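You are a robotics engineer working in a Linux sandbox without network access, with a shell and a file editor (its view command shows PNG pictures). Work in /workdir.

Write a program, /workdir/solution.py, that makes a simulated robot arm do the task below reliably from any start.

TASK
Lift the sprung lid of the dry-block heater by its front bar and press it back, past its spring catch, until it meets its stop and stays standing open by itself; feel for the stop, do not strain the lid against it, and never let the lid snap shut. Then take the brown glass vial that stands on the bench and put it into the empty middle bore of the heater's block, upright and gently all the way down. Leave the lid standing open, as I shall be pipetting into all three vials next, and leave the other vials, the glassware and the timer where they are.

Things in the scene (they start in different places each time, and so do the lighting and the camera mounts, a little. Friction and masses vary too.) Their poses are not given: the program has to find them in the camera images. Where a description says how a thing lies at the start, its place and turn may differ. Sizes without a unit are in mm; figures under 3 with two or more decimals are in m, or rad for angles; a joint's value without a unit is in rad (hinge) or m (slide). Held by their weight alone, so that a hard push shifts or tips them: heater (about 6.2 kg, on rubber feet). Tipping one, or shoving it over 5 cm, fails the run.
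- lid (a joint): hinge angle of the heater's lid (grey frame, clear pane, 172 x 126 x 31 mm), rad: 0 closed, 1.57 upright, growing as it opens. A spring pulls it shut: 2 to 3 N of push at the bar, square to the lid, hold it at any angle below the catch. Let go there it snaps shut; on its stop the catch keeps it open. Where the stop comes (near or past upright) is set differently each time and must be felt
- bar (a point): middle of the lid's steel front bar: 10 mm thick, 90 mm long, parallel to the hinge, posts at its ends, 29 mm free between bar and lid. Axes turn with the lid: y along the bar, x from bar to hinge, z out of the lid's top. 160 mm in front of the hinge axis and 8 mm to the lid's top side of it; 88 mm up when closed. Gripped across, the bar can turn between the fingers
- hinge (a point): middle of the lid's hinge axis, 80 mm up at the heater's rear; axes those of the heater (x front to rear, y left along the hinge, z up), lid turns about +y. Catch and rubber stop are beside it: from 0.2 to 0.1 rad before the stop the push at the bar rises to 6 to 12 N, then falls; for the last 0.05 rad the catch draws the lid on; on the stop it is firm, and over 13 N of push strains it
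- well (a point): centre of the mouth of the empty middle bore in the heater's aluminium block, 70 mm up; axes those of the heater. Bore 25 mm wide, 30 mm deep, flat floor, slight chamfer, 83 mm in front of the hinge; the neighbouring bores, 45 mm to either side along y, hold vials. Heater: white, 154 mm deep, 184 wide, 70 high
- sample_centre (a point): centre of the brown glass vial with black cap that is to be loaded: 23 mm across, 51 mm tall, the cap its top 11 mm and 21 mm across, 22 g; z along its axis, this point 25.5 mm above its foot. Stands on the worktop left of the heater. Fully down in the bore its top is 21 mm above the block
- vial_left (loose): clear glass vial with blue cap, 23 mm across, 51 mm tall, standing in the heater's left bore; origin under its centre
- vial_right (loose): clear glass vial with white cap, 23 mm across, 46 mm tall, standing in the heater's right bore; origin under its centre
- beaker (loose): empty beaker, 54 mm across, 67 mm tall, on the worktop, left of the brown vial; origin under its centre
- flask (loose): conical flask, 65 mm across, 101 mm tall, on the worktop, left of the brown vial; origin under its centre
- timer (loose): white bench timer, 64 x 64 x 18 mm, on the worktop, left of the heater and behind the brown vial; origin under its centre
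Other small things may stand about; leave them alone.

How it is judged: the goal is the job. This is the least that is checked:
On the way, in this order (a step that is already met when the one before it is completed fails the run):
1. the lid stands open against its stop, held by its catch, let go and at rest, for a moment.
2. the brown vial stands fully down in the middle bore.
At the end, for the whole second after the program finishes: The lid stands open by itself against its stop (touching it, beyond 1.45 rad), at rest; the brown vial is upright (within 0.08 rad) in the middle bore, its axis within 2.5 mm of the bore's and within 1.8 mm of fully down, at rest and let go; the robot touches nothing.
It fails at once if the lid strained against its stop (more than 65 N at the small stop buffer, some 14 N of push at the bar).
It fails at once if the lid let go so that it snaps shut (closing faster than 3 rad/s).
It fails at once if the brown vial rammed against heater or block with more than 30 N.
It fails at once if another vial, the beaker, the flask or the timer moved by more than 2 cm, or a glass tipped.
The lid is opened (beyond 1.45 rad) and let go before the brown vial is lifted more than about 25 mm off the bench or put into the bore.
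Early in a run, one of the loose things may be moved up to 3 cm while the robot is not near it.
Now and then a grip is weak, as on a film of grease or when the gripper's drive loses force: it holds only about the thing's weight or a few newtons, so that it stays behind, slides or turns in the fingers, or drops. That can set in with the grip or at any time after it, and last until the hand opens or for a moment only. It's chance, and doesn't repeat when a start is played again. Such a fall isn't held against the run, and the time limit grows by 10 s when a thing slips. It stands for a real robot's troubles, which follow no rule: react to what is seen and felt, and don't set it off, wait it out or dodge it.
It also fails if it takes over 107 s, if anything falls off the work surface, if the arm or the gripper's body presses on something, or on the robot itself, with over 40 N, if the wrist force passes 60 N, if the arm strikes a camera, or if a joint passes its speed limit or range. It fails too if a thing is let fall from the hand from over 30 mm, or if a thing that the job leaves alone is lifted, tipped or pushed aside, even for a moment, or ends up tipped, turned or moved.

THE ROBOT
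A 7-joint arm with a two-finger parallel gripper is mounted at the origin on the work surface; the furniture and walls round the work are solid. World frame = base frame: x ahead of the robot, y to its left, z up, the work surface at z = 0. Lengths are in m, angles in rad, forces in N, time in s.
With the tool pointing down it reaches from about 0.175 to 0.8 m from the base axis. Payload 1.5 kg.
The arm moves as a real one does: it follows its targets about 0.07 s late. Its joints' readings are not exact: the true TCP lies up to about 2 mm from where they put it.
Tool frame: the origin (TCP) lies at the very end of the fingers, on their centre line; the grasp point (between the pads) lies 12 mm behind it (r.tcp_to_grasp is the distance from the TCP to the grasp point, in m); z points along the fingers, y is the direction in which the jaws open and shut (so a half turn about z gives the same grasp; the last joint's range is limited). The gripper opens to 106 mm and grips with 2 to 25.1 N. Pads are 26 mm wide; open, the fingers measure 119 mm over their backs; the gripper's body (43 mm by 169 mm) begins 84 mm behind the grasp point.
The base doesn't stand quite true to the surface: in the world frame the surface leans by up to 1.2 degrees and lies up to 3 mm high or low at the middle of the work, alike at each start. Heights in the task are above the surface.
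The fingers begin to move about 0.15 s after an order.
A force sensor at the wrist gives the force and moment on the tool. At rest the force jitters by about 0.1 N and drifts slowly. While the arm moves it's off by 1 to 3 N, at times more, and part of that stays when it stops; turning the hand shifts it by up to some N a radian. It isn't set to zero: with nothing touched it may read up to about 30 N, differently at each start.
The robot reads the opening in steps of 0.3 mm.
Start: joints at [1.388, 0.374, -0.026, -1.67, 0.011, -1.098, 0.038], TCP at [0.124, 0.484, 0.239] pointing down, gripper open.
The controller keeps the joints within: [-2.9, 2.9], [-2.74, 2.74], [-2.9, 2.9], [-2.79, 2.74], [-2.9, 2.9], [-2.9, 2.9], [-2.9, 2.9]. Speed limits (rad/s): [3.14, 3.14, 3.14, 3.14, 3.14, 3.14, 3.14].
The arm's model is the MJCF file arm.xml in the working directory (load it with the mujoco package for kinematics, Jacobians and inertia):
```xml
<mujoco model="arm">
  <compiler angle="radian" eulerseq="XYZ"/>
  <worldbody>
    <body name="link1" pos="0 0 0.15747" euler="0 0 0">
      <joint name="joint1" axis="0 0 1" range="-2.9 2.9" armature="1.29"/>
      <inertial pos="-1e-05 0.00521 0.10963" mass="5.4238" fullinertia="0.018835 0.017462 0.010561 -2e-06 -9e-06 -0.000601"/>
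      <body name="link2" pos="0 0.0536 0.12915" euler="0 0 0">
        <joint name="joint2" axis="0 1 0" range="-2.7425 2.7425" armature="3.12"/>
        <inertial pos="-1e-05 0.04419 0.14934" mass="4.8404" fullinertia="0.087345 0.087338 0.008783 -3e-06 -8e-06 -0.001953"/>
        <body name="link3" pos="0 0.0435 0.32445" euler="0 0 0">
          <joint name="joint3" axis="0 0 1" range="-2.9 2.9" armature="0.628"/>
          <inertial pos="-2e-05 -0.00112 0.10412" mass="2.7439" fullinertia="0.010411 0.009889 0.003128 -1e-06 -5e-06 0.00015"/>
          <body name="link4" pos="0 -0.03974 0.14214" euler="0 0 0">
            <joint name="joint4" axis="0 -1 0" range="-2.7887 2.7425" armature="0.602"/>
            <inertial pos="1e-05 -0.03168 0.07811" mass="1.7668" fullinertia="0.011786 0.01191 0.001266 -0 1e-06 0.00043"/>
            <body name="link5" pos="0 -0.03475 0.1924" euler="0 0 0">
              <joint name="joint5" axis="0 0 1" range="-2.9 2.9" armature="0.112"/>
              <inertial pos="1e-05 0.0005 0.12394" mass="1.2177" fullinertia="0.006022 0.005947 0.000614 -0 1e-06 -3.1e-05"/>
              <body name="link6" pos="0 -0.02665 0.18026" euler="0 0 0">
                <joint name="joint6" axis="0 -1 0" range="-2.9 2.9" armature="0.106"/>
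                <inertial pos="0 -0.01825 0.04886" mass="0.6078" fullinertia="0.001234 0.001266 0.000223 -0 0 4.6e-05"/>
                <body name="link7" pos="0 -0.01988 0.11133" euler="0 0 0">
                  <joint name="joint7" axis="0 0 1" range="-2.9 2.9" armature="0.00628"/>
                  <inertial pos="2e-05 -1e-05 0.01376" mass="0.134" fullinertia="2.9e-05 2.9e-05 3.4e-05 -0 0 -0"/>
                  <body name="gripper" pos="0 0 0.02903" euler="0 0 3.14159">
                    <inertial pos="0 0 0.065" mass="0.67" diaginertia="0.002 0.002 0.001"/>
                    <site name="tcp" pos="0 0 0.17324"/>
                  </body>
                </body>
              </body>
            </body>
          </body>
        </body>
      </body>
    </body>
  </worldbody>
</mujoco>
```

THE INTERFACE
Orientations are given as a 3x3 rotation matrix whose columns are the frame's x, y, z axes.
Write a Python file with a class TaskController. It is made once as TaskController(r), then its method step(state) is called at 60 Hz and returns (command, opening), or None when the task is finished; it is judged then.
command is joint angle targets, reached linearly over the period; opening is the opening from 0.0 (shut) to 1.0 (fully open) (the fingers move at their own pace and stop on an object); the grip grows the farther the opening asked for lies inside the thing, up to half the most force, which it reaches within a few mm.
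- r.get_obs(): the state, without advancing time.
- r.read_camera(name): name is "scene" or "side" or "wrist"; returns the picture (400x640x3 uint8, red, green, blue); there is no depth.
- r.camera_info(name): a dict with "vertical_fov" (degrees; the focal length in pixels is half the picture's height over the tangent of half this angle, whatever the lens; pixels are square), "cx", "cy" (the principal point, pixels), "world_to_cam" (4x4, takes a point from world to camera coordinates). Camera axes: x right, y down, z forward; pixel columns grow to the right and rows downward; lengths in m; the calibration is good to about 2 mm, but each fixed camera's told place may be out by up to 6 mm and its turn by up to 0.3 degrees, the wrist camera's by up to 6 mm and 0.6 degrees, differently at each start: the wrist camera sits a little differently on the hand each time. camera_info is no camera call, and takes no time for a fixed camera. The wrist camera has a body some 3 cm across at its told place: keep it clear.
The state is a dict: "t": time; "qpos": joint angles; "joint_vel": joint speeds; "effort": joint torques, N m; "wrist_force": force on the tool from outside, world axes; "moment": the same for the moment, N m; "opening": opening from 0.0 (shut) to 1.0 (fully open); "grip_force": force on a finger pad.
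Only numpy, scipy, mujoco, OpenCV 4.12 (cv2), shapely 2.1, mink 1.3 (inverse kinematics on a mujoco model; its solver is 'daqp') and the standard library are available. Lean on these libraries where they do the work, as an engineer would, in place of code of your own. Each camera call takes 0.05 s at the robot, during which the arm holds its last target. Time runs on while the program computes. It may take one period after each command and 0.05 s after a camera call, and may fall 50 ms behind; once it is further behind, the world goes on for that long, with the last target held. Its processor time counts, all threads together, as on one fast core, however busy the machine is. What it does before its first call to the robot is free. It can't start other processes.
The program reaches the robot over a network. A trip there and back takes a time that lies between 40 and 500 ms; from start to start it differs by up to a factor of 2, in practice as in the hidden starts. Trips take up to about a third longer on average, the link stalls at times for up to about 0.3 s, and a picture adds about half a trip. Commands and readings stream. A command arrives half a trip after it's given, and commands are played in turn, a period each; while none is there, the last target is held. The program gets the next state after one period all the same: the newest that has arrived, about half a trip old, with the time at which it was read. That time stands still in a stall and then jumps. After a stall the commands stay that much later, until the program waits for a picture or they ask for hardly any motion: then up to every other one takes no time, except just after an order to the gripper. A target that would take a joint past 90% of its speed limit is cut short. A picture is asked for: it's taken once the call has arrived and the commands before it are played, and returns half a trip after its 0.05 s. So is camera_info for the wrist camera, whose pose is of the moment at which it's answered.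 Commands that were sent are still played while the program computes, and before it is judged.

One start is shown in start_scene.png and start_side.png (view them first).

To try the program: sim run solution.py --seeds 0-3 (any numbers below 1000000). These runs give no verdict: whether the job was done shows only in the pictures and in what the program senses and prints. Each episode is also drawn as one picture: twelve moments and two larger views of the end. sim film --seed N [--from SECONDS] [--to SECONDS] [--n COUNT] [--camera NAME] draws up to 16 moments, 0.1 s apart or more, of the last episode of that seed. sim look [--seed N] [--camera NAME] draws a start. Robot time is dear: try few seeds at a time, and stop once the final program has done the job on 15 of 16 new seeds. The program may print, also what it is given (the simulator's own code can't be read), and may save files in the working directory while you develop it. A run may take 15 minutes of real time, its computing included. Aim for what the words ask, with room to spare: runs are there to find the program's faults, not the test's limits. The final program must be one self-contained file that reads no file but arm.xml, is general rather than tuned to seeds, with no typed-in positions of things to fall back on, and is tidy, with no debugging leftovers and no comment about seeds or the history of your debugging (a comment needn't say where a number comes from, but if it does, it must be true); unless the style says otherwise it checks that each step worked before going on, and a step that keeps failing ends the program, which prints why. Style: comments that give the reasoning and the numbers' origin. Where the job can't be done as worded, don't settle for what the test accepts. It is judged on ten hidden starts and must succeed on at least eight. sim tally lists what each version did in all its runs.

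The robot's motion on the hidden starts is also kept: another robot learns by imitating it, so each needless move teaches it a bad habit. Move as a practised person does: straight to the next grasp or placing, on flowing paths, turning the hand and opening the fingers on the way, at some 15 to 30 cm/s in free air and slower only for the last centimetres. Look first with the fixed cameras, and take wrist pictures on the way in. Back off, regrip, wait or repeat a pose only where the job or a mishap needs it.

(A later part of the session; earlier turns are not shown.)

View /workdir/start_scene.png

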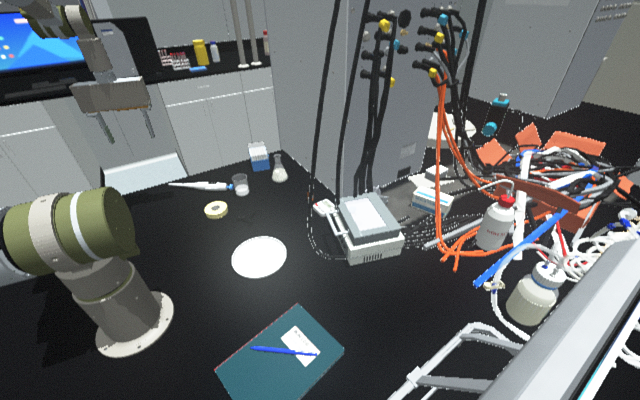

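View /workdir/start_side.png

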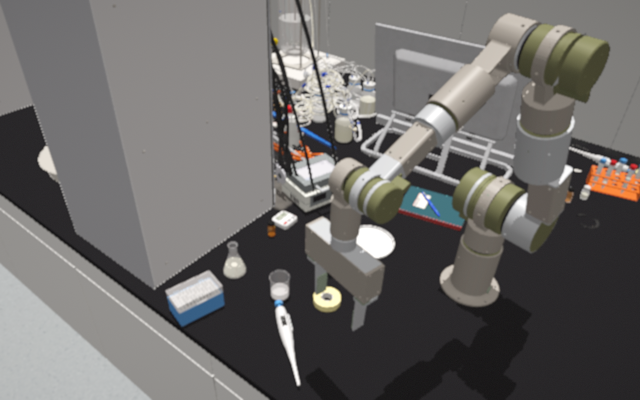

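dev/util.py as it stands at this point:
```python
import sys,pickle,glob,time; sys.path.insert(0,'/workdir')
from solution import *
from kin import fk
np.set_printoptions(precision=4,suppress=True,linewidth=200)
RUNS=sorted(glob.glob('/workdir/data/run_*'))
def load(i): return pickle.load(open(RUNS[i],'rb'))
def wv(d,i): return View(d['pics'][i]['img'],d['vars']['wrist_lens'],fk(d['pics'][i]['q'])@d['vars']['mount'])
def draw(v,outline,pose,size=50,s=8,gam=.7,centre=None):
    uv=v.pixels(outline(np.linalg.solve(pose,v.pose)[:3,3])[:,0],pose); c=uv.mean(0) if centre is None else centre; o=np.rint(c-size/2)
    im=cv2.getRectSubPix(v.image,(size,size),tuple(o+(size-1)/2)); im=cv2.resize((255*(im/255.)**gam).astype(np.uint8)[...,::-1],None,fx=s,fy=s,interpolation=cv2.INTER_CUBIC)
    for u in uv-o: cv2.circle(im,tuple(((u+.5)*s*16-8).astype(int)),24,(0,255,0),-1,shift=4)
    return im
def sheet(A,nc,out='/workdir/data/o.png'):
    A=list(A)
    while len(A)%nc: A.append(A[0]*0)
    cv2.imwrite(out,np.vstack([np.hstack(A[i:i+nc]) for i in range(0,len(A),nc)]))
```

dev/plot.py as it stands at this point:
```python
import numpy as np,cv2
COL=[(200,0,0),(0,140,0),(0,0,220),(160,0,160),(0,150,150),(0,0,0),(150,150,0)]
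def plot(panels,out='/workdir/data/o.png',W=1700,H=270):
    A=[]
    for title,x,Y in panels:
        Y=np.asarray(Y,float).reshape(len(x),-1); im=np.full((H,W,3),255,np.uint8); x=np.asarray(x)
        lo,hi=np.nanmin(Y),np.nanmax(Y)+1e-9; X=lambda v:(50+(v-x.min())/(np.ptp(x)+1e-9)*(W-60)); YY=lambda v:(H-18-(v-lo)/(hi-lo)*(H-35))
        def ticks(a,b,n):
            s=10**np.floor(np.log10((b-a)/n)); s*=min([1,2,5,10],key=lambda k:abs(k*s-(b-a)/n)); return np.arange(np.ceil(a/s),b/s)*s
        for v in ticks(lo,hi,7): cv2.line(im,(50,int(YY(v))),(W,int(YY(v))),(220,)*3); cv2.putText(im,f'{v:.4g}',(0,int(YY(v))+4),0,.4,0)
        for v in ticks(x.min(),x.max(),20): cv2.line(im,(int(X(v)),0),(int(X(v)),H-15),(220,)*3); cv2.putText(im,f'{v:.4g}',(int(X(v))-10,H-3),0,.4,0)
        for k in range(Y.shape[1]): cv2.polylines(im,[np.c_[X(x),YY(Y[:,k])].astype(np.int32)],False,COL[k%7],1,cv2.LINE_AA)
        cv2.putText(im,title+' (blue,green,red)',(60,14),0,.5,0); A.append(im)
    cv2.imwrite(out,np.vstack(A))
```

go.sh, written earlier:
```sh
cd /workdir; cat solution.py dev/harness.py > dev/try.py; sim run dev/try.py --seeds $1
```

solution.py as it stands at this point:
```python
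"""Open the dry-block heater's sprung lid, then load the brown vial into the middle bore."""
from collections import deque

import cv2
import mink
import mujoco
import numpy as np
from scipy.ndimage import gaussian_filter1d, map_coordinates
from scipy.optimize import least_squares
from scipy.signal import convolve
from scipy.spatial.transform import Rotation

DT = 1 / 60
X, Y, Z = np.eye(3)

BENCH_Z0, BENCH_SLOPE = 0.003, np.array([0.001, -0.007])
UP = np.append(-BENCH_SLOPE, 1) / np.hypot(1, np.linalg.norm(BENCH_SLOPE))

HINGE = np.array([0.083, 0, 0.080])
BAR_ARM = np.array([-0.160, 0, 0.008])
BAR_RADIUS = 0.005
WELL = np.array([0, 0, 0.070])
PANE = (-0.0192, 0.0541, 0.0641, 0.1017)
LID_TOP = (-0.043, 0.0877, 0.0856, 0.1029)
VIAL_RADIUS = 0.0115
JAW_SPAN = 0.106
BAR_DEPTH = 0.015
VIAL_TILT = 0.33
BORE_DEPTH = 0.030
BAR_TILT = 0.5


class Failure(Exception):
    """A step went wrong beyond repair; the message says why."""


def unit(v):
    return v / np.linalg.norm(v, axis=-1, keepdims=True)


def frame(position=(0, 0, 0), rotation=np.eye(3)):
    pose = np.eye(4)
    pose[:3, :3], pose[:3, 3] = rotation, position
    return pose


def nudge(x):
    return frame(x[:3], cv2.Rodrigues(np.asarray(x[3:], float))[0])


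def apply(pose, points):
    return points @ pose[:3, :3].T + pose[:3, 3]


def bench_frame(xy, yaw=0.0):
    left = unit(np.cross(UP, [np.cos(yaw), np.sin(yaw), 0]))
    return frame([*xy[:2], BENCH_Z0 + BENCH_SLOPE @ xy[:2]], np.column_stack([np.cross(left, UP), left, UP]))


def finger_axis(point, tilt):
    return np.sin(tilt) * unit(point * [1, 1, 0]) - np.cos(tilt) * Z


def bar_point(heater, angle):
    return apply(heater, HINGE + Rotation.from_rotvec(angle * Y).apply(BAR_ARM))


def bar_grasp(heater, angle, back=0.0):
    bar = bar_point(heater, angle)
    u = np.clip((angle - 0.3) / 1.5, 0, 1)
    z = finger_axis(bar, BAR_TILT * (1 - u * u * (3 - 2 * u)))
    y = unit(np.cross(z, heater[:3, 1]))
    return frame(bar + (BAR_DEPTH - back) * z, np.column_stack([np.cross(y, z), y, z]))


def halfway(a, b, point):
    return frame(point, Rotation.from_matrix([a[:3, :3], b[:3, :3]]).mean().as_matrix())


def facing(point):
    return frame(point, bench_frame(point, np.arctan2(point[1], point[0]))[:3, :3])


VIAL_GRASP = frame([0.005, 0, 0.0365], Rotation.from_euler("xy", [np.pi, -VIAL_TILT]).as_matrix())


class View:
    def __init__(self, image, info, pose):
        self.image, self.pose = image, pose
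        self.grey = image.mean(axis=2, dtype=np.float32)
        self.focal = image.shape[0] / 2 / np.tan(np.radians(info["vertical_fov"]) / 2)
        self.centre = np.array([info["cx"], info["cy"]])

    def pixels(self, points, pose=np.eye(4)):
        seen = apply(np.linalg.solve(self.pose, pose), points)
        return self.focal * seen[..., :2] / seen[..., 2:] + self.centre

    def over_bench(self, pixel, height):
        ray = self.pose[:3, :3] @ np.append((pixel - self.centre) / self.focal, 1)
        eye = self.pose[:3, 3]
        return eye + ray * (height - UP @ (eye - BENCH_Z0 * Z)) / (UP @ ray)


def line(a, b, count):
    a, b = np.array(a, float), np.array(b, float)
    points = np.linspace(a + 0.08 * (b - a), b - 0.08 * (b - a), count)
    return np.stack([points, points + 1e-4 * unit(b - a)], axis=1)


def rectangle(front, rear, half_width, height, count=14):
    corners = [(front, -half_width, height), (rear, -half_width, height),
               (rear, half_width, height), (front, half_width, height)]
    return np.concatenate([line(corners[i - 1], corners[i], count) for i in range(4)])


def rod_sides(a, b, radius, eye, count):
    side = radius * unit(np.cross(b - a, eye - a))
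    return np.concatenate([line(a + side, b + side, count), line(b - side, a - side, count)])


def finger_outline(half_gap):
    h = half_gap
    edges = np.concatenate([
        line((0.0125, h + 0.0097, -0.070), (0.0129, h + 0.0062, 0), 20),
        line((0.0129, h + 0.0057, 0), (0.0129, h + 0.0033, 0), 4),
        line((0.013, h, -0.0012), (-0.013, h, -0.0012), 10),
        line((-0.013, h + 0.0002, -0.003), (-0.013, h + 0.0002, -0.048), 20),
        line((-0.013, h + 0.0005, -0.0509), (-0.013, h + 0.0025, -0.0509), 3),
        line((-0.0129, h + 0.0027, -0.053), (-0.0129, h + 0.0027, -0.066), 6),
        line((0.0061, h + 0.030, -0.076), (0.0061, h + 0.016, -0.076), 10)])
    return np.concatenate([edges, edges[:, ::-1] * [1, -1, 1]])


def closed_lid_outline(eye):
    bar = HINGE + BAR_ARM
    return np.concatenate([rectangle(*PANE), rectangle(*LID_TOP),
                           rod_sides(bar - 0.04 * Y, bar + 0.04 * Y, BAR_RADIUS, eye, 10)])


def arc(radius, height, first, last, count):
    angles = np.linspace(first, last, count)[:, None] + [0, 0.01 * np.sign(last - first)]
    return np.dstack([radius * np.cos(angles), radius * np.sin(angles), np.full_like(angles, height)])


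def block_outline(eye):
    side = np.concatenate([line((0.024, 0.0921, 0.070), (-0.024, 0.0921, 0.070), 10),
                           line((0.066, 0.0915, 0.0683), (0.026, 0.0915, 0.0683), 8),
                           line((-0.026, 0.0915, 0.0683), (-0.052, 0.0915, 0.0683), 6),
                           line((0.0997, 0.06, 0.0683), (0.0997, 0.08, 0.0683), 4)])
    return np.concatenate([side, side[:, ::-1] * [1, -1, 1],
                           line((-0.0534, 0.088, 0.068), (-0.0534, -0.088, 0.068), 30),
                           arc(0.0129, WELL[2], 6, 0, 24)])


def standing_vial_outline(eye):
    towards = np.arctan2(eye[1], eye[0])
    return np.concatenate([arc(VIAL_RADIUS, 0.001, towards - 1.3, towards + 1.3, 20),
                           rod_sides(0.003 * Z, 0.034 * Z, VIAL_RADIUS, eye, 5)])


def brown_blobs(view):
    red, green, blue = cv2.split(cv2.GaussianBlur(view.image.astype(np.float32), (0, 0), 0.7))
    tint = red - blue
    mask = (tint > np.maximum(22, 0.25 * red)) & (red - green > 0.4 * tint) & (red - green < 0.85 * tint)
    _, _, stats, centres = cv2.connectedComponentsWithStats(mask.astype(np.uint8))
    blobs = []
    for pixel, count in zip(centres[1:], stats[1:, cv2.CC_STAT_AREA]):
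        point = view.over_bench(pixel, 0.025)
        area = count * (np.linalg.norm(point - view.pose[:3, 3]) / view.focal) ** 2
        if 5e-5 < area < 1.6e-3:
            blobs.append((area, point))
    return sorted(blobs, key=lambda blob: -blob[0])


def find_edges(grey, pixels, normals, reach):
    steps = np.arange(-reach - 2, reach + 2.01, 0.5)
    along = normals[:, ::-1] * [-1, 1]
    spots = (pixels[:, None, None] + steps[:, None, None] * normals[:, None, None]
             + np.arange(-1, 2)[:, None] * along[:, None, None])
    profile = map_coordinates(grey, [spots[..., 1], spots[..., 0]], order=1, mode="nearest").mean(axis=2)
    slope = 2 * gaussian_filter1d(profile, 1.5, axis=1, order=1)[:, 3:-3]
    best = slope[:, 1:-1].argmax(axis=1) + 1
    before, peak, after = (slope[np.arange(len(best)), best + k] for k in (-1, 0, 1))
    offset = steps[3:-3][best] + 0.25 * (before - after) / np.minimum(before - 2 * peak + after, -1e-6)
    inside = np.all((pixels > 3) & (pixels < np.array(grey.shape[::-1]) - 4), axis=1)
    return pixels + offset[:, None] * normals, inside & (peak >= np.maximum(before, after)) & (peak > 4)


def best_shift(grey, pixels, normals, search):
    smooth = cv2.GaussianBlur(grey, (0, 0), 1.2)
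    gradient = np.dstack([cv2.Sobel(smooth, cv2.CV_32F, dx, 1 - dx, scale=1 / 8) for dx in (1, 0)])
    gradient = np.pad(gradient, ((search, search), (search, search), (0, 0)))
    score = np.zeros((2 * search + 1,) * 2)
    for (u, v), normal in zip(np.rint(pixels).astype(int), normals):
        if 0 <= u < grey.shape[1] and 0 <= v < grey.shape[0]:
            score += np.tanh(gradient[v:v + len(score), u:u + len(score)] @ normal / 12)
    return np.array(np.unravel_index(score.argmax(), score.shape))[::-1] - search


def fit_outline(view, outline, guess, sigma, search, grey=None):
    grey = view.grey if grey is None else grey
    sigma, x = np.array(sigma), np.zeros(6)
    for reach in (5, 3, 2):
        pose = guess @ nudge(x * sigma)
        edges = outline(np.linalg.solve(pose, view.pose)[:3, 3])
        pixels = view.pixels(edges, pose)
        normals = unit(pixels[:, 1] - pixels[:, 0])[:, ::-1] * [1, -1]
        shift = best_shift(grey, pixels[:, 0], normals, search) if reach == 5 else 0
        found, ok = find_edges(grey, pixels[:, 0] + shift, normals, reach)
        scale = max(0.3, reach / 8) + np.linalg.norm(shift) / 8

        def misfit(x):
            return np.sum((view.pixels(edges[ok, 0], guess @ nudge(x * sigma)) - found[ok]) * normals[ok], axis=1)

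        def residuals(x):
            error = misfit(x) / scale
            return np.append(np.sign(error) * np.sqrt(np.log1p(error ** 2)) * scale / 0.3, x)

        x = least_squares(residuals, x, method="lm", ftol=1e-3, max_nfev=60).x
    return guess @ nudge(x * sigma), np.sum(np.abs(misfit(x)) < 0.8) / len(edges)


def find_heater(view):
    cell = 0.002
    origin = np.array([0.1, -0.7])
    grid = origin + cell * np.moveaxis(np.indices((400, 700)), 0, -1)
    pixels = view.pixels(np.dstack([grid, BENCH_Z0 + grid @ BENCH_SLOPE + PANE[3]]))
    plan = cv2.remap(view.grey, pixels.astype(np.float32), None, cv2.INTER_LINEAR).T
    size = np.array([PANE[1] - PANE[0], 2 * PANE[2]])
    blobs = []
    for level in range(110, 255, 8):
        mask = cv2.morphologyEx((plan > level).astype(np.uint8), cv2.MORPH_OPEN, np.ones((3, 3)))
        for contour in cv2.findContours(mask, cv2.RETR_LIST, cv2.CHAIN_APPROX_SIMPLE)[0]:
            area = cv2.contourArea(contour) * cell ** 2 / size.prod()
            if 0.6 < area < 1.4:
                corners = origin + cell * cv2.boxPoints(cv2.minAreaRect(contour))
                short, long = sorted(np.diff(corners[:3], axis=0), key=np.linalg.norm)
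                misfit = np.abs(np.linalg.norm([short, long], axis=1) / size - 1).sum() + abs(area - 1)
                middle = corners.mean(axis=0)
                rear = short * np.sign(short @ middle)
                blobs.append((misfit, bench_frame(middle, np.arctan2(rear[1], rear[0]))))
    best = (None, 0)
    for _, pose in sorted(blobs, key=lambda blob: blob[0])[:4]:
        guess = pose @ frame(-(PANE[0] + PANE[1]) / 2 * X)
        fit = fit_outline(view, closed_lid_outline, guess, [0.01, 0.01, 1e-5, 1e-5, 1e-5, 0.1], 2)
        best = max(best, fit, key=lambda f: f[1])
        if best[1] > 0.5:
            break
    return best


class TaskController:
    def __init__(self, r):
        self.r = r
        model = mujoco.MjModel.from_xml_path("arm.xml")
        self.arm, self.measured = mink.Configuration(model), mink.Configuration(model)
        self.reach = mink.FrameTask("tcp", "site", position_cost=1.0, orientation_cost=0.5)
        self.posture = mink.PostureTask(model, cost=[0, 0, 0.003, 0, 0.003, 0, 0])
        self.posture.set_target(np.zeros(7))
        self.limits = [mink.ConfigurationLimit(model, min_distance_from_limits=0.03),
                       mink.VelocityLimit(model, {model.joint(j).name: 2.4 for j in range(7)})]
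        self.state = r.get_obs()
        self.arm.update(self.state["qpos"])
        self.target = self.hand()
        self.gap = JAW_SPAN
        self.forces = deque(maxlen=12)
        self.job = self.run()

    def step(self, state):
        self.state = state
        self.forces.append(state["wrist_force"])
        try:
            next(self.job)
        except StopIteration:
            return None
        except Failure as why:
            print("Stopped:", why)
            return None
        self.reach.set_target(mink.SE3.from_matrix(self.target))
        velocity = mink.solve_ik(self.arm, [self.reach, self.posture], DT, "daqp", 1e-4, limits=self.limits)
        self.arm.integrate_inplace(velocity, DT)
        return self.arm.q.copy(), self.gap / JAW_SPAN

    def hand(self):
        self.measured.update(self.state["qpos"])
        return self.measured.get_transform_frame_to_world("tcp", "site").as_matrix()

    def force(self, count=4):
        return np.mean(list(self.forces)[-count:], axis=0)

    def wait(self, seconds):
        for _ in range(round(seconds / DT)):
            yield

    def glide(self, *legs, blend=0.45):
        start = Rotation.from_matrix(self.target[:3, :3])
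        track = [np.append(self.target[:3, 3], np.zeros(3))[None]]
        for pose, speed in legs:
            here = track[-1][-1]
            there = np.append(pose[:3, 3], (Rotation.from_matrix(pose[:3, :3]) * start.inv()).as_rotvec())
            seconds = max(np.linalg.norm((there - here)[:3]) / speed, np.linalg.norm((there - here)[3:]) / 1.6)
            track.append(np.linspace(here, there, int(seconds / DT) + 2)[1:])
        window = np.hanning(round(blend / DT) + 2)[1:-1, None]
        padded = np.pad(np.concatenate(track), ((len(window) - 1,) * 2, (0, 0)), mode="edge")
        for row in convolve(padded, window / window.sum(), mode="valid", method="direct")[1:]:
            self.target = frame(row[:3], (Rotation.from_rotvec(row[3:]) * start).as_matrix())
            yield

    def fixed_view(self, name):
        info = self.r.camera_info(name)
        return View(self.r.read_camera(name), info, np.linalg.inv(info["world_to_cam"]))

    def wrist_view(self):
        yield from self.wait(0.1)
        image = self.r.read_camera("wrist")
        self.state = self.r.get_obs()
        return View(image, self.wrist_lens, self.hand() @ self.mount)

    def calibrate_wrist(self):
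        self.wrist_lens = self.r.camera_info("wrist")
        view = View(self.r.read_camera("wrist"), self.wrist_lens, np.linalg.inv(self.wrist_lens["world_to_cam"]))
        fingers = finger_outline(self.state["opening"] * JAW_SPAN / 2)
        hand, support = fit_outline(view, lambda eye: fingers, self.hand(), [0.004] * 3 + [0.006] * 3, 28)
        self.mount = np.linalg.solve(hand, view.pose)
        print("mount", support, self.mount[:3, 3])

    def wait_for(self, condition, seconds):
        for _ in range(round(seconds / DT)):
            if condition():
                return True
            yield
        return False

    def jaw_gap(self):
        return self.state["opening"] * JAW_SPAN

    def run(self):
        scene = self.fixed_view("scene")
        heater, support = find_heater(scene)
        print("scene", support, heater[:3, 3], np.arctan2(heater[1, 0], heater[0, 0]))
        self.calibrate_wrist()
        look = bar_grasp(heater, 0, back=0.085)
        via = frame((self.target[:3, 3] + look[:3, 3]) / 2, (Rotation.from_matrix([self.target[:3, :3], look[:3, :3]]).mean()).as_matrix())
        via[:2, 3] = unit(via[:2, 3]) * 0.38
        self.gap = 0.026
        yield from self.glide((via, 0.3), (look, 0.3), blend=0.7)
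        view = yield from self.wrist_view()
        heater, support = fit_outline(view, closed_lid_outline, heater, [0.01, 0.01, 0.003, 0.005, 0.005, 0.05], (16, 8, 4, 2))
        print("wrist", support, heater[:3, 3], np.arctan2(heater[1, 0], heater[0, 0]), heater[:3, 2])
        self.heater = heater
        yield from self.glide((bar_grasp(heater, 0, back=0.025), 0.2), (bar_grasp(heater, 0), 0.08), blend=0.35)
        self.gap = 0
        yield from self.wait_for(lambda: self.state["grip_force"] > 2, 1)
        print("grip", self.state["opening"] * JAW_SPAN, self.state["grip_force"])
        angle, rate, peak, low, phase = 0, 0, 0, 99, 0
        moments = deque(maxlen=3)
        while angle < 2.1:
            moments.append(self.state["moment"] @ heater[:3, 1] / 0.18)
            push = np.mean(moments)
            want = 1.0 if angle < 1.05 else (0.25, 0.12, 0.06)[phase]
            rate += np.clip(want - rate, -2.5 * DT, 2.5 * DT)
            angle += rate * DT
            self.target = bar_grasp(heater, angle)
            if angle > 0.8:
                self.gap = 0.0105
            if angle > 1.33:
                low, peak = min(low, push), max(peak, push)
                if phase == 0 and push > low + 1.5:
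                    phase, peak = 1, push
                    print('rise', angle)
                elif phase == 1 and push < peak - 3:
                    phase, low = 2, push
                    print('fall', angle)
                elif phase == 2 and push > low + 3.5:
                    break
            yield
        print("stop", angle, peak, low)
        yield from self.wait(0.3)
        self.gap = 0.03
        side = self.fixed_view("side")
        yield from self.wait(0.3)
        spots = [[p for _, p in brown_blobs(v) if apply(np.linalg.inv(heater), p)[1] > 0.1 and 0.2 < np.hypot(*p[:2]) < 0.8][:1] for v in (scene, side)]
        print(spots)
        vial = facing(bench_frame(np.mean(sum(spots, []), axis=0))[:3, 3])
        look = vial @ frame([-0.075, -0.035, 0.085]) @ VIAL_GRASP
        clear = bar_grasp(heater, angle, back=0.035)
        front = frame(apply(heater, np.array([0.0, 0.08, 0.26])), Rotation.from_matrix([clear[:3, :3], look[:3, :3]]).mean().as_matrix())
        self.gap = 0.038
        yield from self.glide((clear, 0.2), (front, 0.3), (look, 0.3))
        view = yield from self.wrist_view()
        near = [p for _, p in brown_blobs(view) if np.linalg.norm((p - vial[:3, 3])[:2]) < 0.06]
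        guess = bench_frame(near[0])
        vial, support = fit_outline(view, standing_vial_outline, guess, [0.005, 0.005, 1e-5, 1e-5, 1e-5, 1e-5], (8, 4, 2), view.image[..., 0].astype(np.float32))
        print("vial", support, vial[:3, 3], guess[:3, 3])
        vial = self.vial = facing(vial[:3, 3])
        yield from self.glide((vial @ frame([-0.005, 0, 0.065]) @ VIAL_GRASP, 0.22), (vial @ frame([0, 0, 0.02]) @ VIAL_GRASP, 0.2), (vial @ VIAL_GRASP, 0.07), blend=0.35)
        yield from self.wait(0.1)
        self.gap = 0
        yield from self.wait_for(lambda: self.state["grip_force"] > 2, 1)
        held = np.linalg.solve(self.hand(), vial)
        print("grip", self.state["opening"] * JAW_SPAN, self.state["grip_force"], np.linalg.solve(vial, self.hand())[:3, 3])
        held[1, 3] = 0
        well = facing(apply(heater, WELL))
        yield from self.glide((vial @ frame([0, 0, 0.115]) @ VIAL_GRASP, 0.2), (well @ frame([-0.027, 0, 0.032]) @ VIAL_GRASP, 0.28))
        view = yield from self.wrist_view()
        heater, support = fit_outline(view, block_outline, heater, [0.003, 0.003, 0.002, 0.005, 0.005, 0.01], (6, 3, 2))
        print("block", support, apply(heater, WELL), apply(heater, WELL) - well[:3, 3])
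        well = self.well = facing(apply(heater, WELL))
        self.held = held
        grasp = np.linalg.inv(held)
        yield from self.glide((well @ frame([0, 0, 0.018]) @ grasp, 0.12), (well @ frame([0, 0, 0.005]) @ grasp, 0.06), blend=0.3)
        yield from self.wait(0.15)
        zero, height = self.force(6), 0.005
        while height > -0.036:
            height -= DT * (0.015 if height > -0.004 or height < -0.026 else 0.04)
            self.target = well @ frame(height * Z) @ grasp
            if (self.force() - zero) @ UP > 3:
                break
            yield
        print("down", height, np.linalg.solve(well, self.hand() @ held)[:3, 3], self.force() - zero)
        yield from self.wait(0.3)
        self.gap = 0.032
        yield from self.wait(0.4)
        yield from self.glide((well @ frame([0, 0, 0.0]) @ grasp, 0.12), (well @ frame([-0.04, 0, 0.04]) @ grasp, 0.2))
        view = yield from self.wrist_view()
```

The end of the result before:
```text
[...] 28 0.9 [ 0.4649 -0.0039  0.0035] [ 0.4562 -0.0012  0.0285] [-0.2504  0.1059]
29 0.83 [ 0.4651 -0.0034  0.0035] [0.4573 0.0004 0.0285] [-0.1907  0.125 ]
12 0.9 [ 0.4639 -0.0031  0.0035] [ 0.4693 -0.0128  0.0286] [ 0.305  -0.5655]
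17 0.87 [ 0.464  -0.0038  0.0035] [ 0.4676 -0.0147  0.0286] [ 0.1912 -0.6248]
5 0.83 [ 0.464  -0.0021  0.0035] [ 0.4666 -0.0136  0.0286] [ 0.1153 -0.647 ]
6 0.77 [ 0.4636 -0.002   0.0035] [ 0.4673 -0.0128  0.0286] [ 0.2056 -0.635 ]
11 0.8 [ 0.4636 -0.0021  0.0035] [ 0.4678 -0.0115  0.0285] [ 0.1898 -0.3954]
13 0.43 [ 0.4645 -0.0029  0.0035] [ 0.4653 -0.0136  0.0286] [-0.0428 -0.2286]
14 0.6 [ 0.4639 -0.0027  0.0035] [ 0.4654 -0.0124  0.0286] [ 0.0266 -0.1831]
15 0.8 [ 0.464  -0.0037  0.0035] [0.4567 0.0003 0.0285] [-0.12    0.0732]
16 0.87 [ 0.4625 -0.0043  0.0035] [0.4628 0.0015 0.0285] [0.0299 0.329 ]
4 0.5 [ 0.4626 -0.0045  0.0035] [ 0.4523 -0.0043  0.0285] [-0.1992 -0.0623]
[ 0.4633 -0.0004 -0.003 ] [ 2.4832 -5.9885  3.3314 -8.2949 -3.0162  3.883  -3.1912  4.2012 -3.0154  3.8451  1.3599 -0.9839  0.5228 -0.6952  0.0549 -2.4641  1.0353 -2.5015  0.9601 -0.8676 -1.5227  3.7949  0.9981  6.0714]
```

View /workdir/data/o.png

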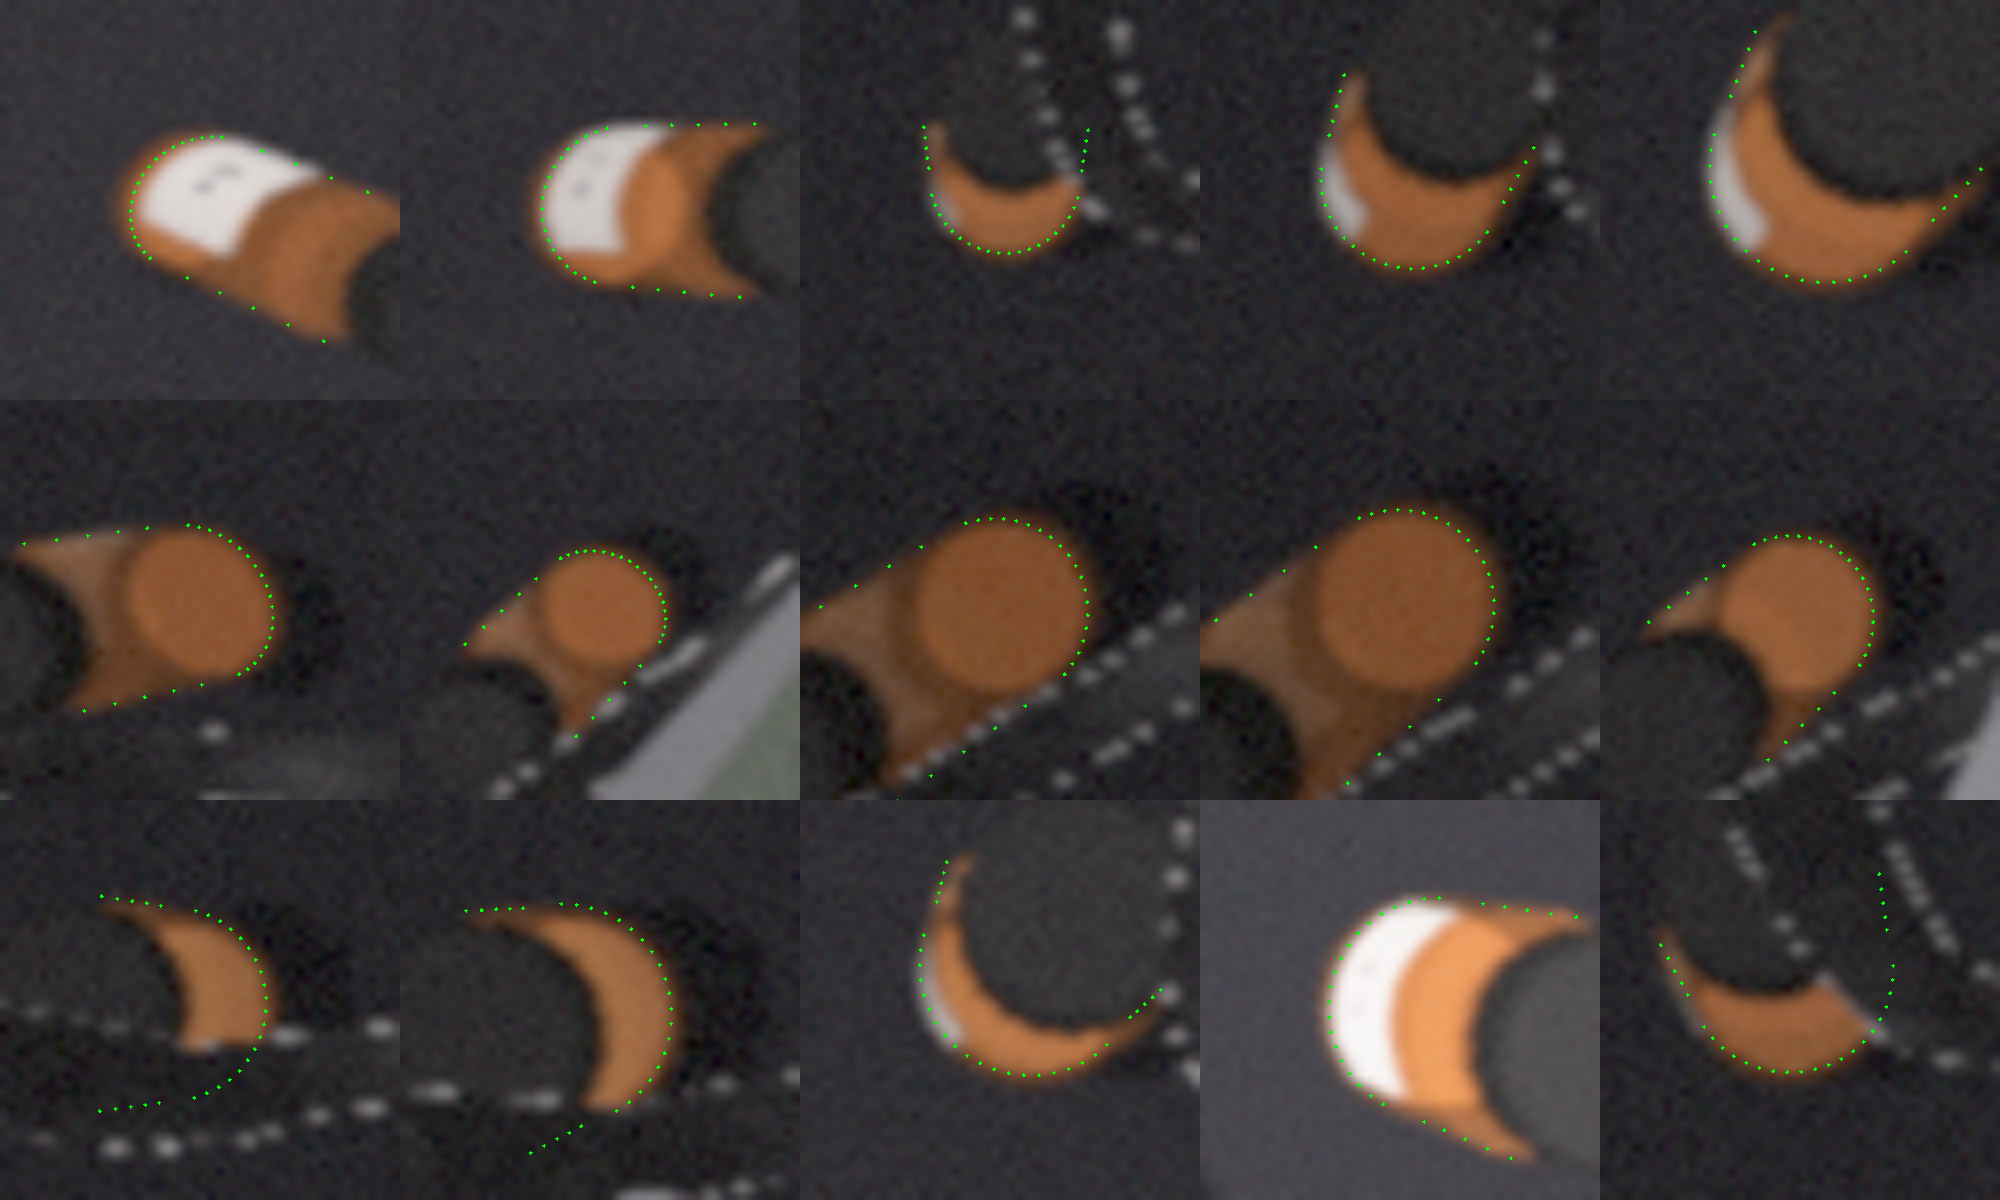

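```bash
cd /workdir; python - <<'E'
s=open('solution.py').read()
s=s.replace("view.over_bench(pixel, 0.025)","view.over_bench(pixel, 0.017)").replace("BENCH_Z0, BENCH_SLOPE = 0.003, np.array([0.001, -0.007])","BENCH_Z0, BENCH_SLOPE = 0.0038, np.array([0.0, -0.005])")
a=s.index('    def run(self):')
s=s[:a]+'''    def run(self):
        scene = self.fixed_view("scene")
        self.heater, support = find_heater(scene)
        if support < 0.5:
            raise Failure("the heater is not to be seen")
        self.calibrate_wrist()
        yield from self.grip_bar()
        yield from self.open_lid()
        spot = self.spot_vial(self.fixed_view("side"))
        if spot is None:
            spot = self.spot_vial(scene)
        yield from self.let_go_of_bar()
        vial = yield from self.look_at_vial(spot)
        yield from self.pick(vial)
        yield from self.carry(vial)
        yield from self.insert()

    def grip_bar(self):
        look = bar_grasp(self.heater, 0, back=0.085)
        middle = (self.target[:3, 3] + look[:3, 3]) / 2
        middle[:2] = unit(middle[:2]) * 0.38
        self.gap = 0.026
        yield from self.glide((halfway(self.target, look, middle), 0.3), (look, 0.3), blend=0.7)
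        view = yield from self.wrist_view()
        self.heater, support = fit_outline(view, closed_lid_outline, self.heater, [0.01, 0.01, 0.003, 0.005, 0.005, 0.05], 25)
        print("wrist", support, self.heater[:3, 3], np.arctan2(self.heater[1, 0], self.heater[0, 0]), self.heater[:3, 2])
        self.lid_heater = self.heater
        yield from self.glide((bar_grasp(self.heater, 0, back=0.025), 0.2), (bar_grasp(self.heater, 0), 0.08), blend=0.35)
        self.gap = 0
        yield from self.wait_for(lambda: self.state["grip_force"] > 10, 0.8)
        print("grip", self.jaw_gap(), self.state["grip_force"])

    def lid_angle(self):
        arm = apply(np.linalg.solve(self.heater, self.hand()), -BAR_DEPTH * Z) - HINGE
        return np.arctan2(arm[2], -arm[0]) - np.arctan2(BAR_ARM[2], -BAR_ARM[0])

    def open_lid(self):
        angle = rate = peak = 0.0
        past = False
        while angle < 2.15:
            felt, push = self.lid_angle(), 2 * self.state["grip_force"]
            if felt > 1.22:
                peak = max(peak, push)
                past = past or (peak > 4 and push < max(1.0, 0.3 * peak))
                if past and push > 3 and push > low + 1.5:
                    print("stop", felt, peak, low)
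                    self.angle = angle
                    self.gap = 0.036
                    yield
                    return
            low = min(low, push) if past else push
            speed, lead = (1.0, 1.0) if angle < 1.05 else (0.07, 0.04) if past else (0.15, 0.09) if push > 4 or peak > 5 else (0.3, 0.13)
            wanted = speed if angle < 1.25 else np.clip((felt + lead - angle) / 0.1, 0, speed)
            rate += np.clip(wanted - rate, -2.5 * DT, 2.5 * DT)
            angle += rate * DT
            self.target = bar_grasp(self.heater, angle)
            if angle > 0.75:
                self.gap = 0.0105
            yield
        raise Failure("no stop was felt")

    def let_go_of_bar(self):
        free = yield from self.wait_for(lambda: self.jaw_gap() > 0.03 and self.state["grip_force"] < 0.2, 1)
        if not free:
            raise Failure("the lid does not stand by itself")

    def spot_vial(self, view):
        for _, point in brown_blobs(view):
            if apply(np.linalg.inv(self.heater), point)[1] > 0.1 and 0.2 < np.hypot(*point[:2]) < 0.8:
                return point

    def look_at_vial(self, spot):
        vial = facing(bench_frame(spot)[:3, 3])
        look = vial @ frame([-0.08, 0, 0.088]) @ VIAL_GRASP
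        clear = bar_grasp(self.heater, self.angle, back=0.04)
        front = halfway(clear, look, apply(self.heater, np.array([-0.03, 0.1, 0.25])))
        yield from self.glide((clear, 0.2), (front, 0.3), (look, 0.3))
        view = yield from self.wrist_view()
        near = [p for _, p in brown_blobs(view) if np.linalg.norm((p - spot)[:2]) < 0.08]
        vial, support = fit_outline(view, standing_vial_outline, bench_frame(near[0]), [0.01, 0.01] + [1e-5] * 4, 16, view.image[..., 0].astype(np.float32))
        print("vial", support, vial[:3, 3], spot - vial[:3, 3])
        if support < 0.4:
            raise Failure("vial not seen")
        self.vial = facing(vial[:3, 3])
        return self.vial

    def pick(self, vial):
        self.gap = 0.038
        yield from self.glide((vial @ frame([-0.015, 0, 0.07]) @ VIAL_GRASP, 0.22), (vial @ frame([-0.002, 0, 0.02]) @ VIAL_GRASP, 0.2), (vial @ VIAL_GRASP, 0.07), blend=0.35)
        self.gap = 0
        yield from self.wait_for(lambda: self.state["grip_force"] > 10, 0.8)
        self.held = np.linalg.solve(self.hand(), vial)
        print("grip", self.jaw_gap(), self.state["grip_force"], np.linalg.solve(vial, self.hand())[:3, 3])
        self.held[1, 3] = 0

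    def carry(self, vial):
        well = facing(apply(self.heater, WELL))
        yield from self.glide((vial @ frame([0, 0, 0.118]) @ VIAL_GRASP, 0.2), (well @ frame([-0.015, 0, 0.032]) @ VIAL_GRASP, 0.28))
        print("carried", self.jaw_gap(), self.state["grip_force"])

    def insert(self):
        before = apply(self.heater, WELL)
        view = yield from self.wrist_view()
        self.heater, support = fit_outline(view, block_outline, self.heater, [0.003, 0.003, 0.002, 0.005, 0.005, 0.01], 10)
        print("block", support, apply(self.heater, WELL), apply(self.heater, WELL) - before, self.heater[:3, 2])
        well = self.well = facing(apply(self.heater, WELL))
        held = self.held
        grasp = np.linalg.inv(held)
        yield from self.glide((well @ frame([0, 0, 0.02]) @ grasp, 0.12), (well @ frame([0, 0, 0.005]) @ grasp, 0.06), blend=0.3)
        zero, height = self.force(6), 0.005
        while height > -0.036:
            height -= DT * (0.015 if height > -0.004 or height < -0.026 else 0.04)
            self.target = well @ frame(height * Z) @ grasp
            if (self.force() - zero) @ UP > 3:
                break
            yield
        print("down", height, np.linalg.solve(well, self.hand() @ held)[:3, 3], self.force() - zero)
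        if height > -0.02:
            raise Failure("rim")
        self.gap = 0.032
        yield from self.wait_for(lambda: self.jaw_gap() > 0.029, 1)
        yield from self.glide((well @ frame([0, 0, 0.0]) @ grasp, 0.12), (well @ frame([-0.04, 0, 0.04]) @ grasp, 0.2))
        view = yield from self.wrist_view()
'''
open('solution.py','w').write(s)
E
cat > dev/ins.py <<'E'
from util import *
from plot import plot
pan=[]
for k in eval(sys.argv[1]):
    d=load(k); L=[l for l in d['log'] if l[3].startswith('insert')]; W=np.linalg.inv(d['vars']['well']); h=d['vars']['held']
    t=np.array([l[0]['t'] for l in L]); F=np.array([l[0]['wrist_force'] for l in L]); F=(F-F[:5].mean(0))@W[:3,:3].T
    P=np.array([(W@fk(l[0]['qpos'])@h)[:3,3] for l in L])*1e3
    pan+= [(f'{k} F',t,F),('foot mm (x,y clipped, z/10)',t,np.c_[P[:,:2].clip(-3,3),P[:,2].clip(-35,30)/10])]
plot(pan,H=220)
E
cat > dev/lids.py <<'E'
from util import *
from plot import plot
pan=[]
for k in eval(sys.argv[1]):
    d=load(k); L=[l for l in d['log'] if 'open_lid' in l[3] or 'let_go' in l[3]]; H=d['vars']['lid_heater']
    t=np.array([l[0]['t'] for l in L]); F=np.array([l[0]['wrist_force'] for l in L]); F=(F-F[:3].mean(0))@H[:3,:3]
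    b=np.array([apply(np.linalg.solve(H,fk(l[0]['qpos'])),-BAR_DEPTH*Z)-HINGE for l in L]); th=np.arctan2(b[:,2],-b[:,0])
    push=-(F[:,0]*np.sin(th)+F[:,2]*np.cos(th)); rad=-F[:,0]*np.cos(th)+F[:,2]*np.sin(th); g=np.array([2*l[0]['grip_force'] for l in L]); g[g>24]=0
    pan+=[(f'{k} push, radial, 2*pad, 10*(angle-1), gap-10',t,np.c_[push,rad,g,(10*(th-1.05)).clip(0),np.clip([l[0]['opening']*106-10 for l in L],-3,5)])]
plot(pan,H=300)
E
sh dev/go.sh 0-2; cd dev; python lids.py "[-3,-2,-1]"; cp ../data/o.png ../data/o1.png; python ins.py "[-3,-2,-1]"
```

View /workdir/data/o1.png

View /workdir/data/o.png

```text
seed 0: ran (21.99 s, 0.06 s of it while the program computed)
  peaks (forces smoothed over 0.04 s; joint_speed as a share of its limit): {'wrist_N': 19.2, 'joint_speed': 0.52}
  printed:
    mount 0.9178082191780822 [ 0.0796 -0.0005 -0.1513]
    wrist 0.8560606060606061 [ 0.5143 -0.2562  0.0043] -0.4457369658912631 [0.     0.0015 1.    ]
    grip 0.009539799962257029 12.557902336120605
    stop 1.8156144757279369 9.75822240114212 0.0
    vial 0.8666666666666667 [ 0.4624 -0.0042  0.0038] [-0.0141  0.0134  0.0169]
    grip 0.02234321570107567 12.558795064687729 [0.0054 0.     0.0365]
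    carried 0.02234321570107567 12.54911184310913
    block 0.7818181818181819 [ 0.5134 -0.2556  0.075 ] [-0.0009  0.0005  0.0007] [0.0016 0.0013 1.    ]
    down -0.033916666666666664 [ 0.0009  0.     -0.0304] [-0.9124  0.7343  4.2165]
    /workdir/data/run_1799222836500251319.pkl
seed 1: ran (23.26 s, 0.11 s of it while the program computed)
  peaks (forces smoothed over 0.04 s; joint_speed as a share of its limit): {'wrist_N': 21.32, 'joint_speed': 0.55}
  printed:
    mount 0.9383561643835616 [ 0.0783  0.006  -0.1527]
    wrist 0.8787878787878788 [ 0.5305 -0.1066  0.0047] 0.021492976216361936 [ 0.0014 -0.0036  1.    ]
    grip 0.009539799962257029 12.558646202087402
    stop 1.9727514475360672 9.426655769348145 0.0
    vial 0.8 [0.6178 0.1861 0.0029] [ 0.0028 -0.0102  0.0171]
    grip 0.02234321570107567 12.561624348163605 [0.0054 0.     0.0369]
    carried 0.02234321570107567 12.549730092287064
    block 0.7545454545454545 [ 0.5291 -0.1074  0.0742] [-0.0015 -0.0005 -0.0006] [ 0.0058 -0.0039  1.    ]
    down -0.034416666666666665 [ 0.0011 -0.     -0.03  ] [-1.7064  0.636   3.5585]
    /workdir/data/run_1799222839525827533.pkl
seed 2: ran (22.4 s, 0.07 s of it while the program computed)
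  peaks (forces smoothed over 0.04 s; joint_speed as a share of its limit): {'wrist_N': 18.06, 'joint_speed': 0.48}
  printed:
    mount 0.8904109589041096 [ 0.0808  0.0015 -0.1539]
    wrist 0.7803030303030303 [ 0.5734 -0.1742  0.0038] -0.4054981545611721 [-0.0032  0.0008  1.    ]
    grip 0.009539799962257029 12.559152692556381
    stop 1.6812583881004974 10.564535558223724 0.08001419249922037
    vial 0.7 [0.4104 0.2283 0.0027] [0.002  0.0134 0.0169]
    grip 0.02234321570107567 12.55706012248993 [ 0.0057 -0.0001  0.0367]
    carried 0.02234321570107567 12.54846677184105
    block 0.7909090909090909 [ 0.5725 -0.1741  0.0745] [-0.0006 -0.      0.0007] [0.0044 0.0038 1.    ]
    down -0.035166666666666666 [ 0.0009 -0.     -0.0314] [-1.0232  0.9255  3.1064]
    /workdir/data/run_1799222839553303832.pkl
seed 0 drawn, picture: /workdir/pics/film_8_0.png
seed 1 drawn, picture: /workdir/pics/film_8_1.png
seed 2 drawn, picture: /workdir/pics/film_8_2.png
3 run
```

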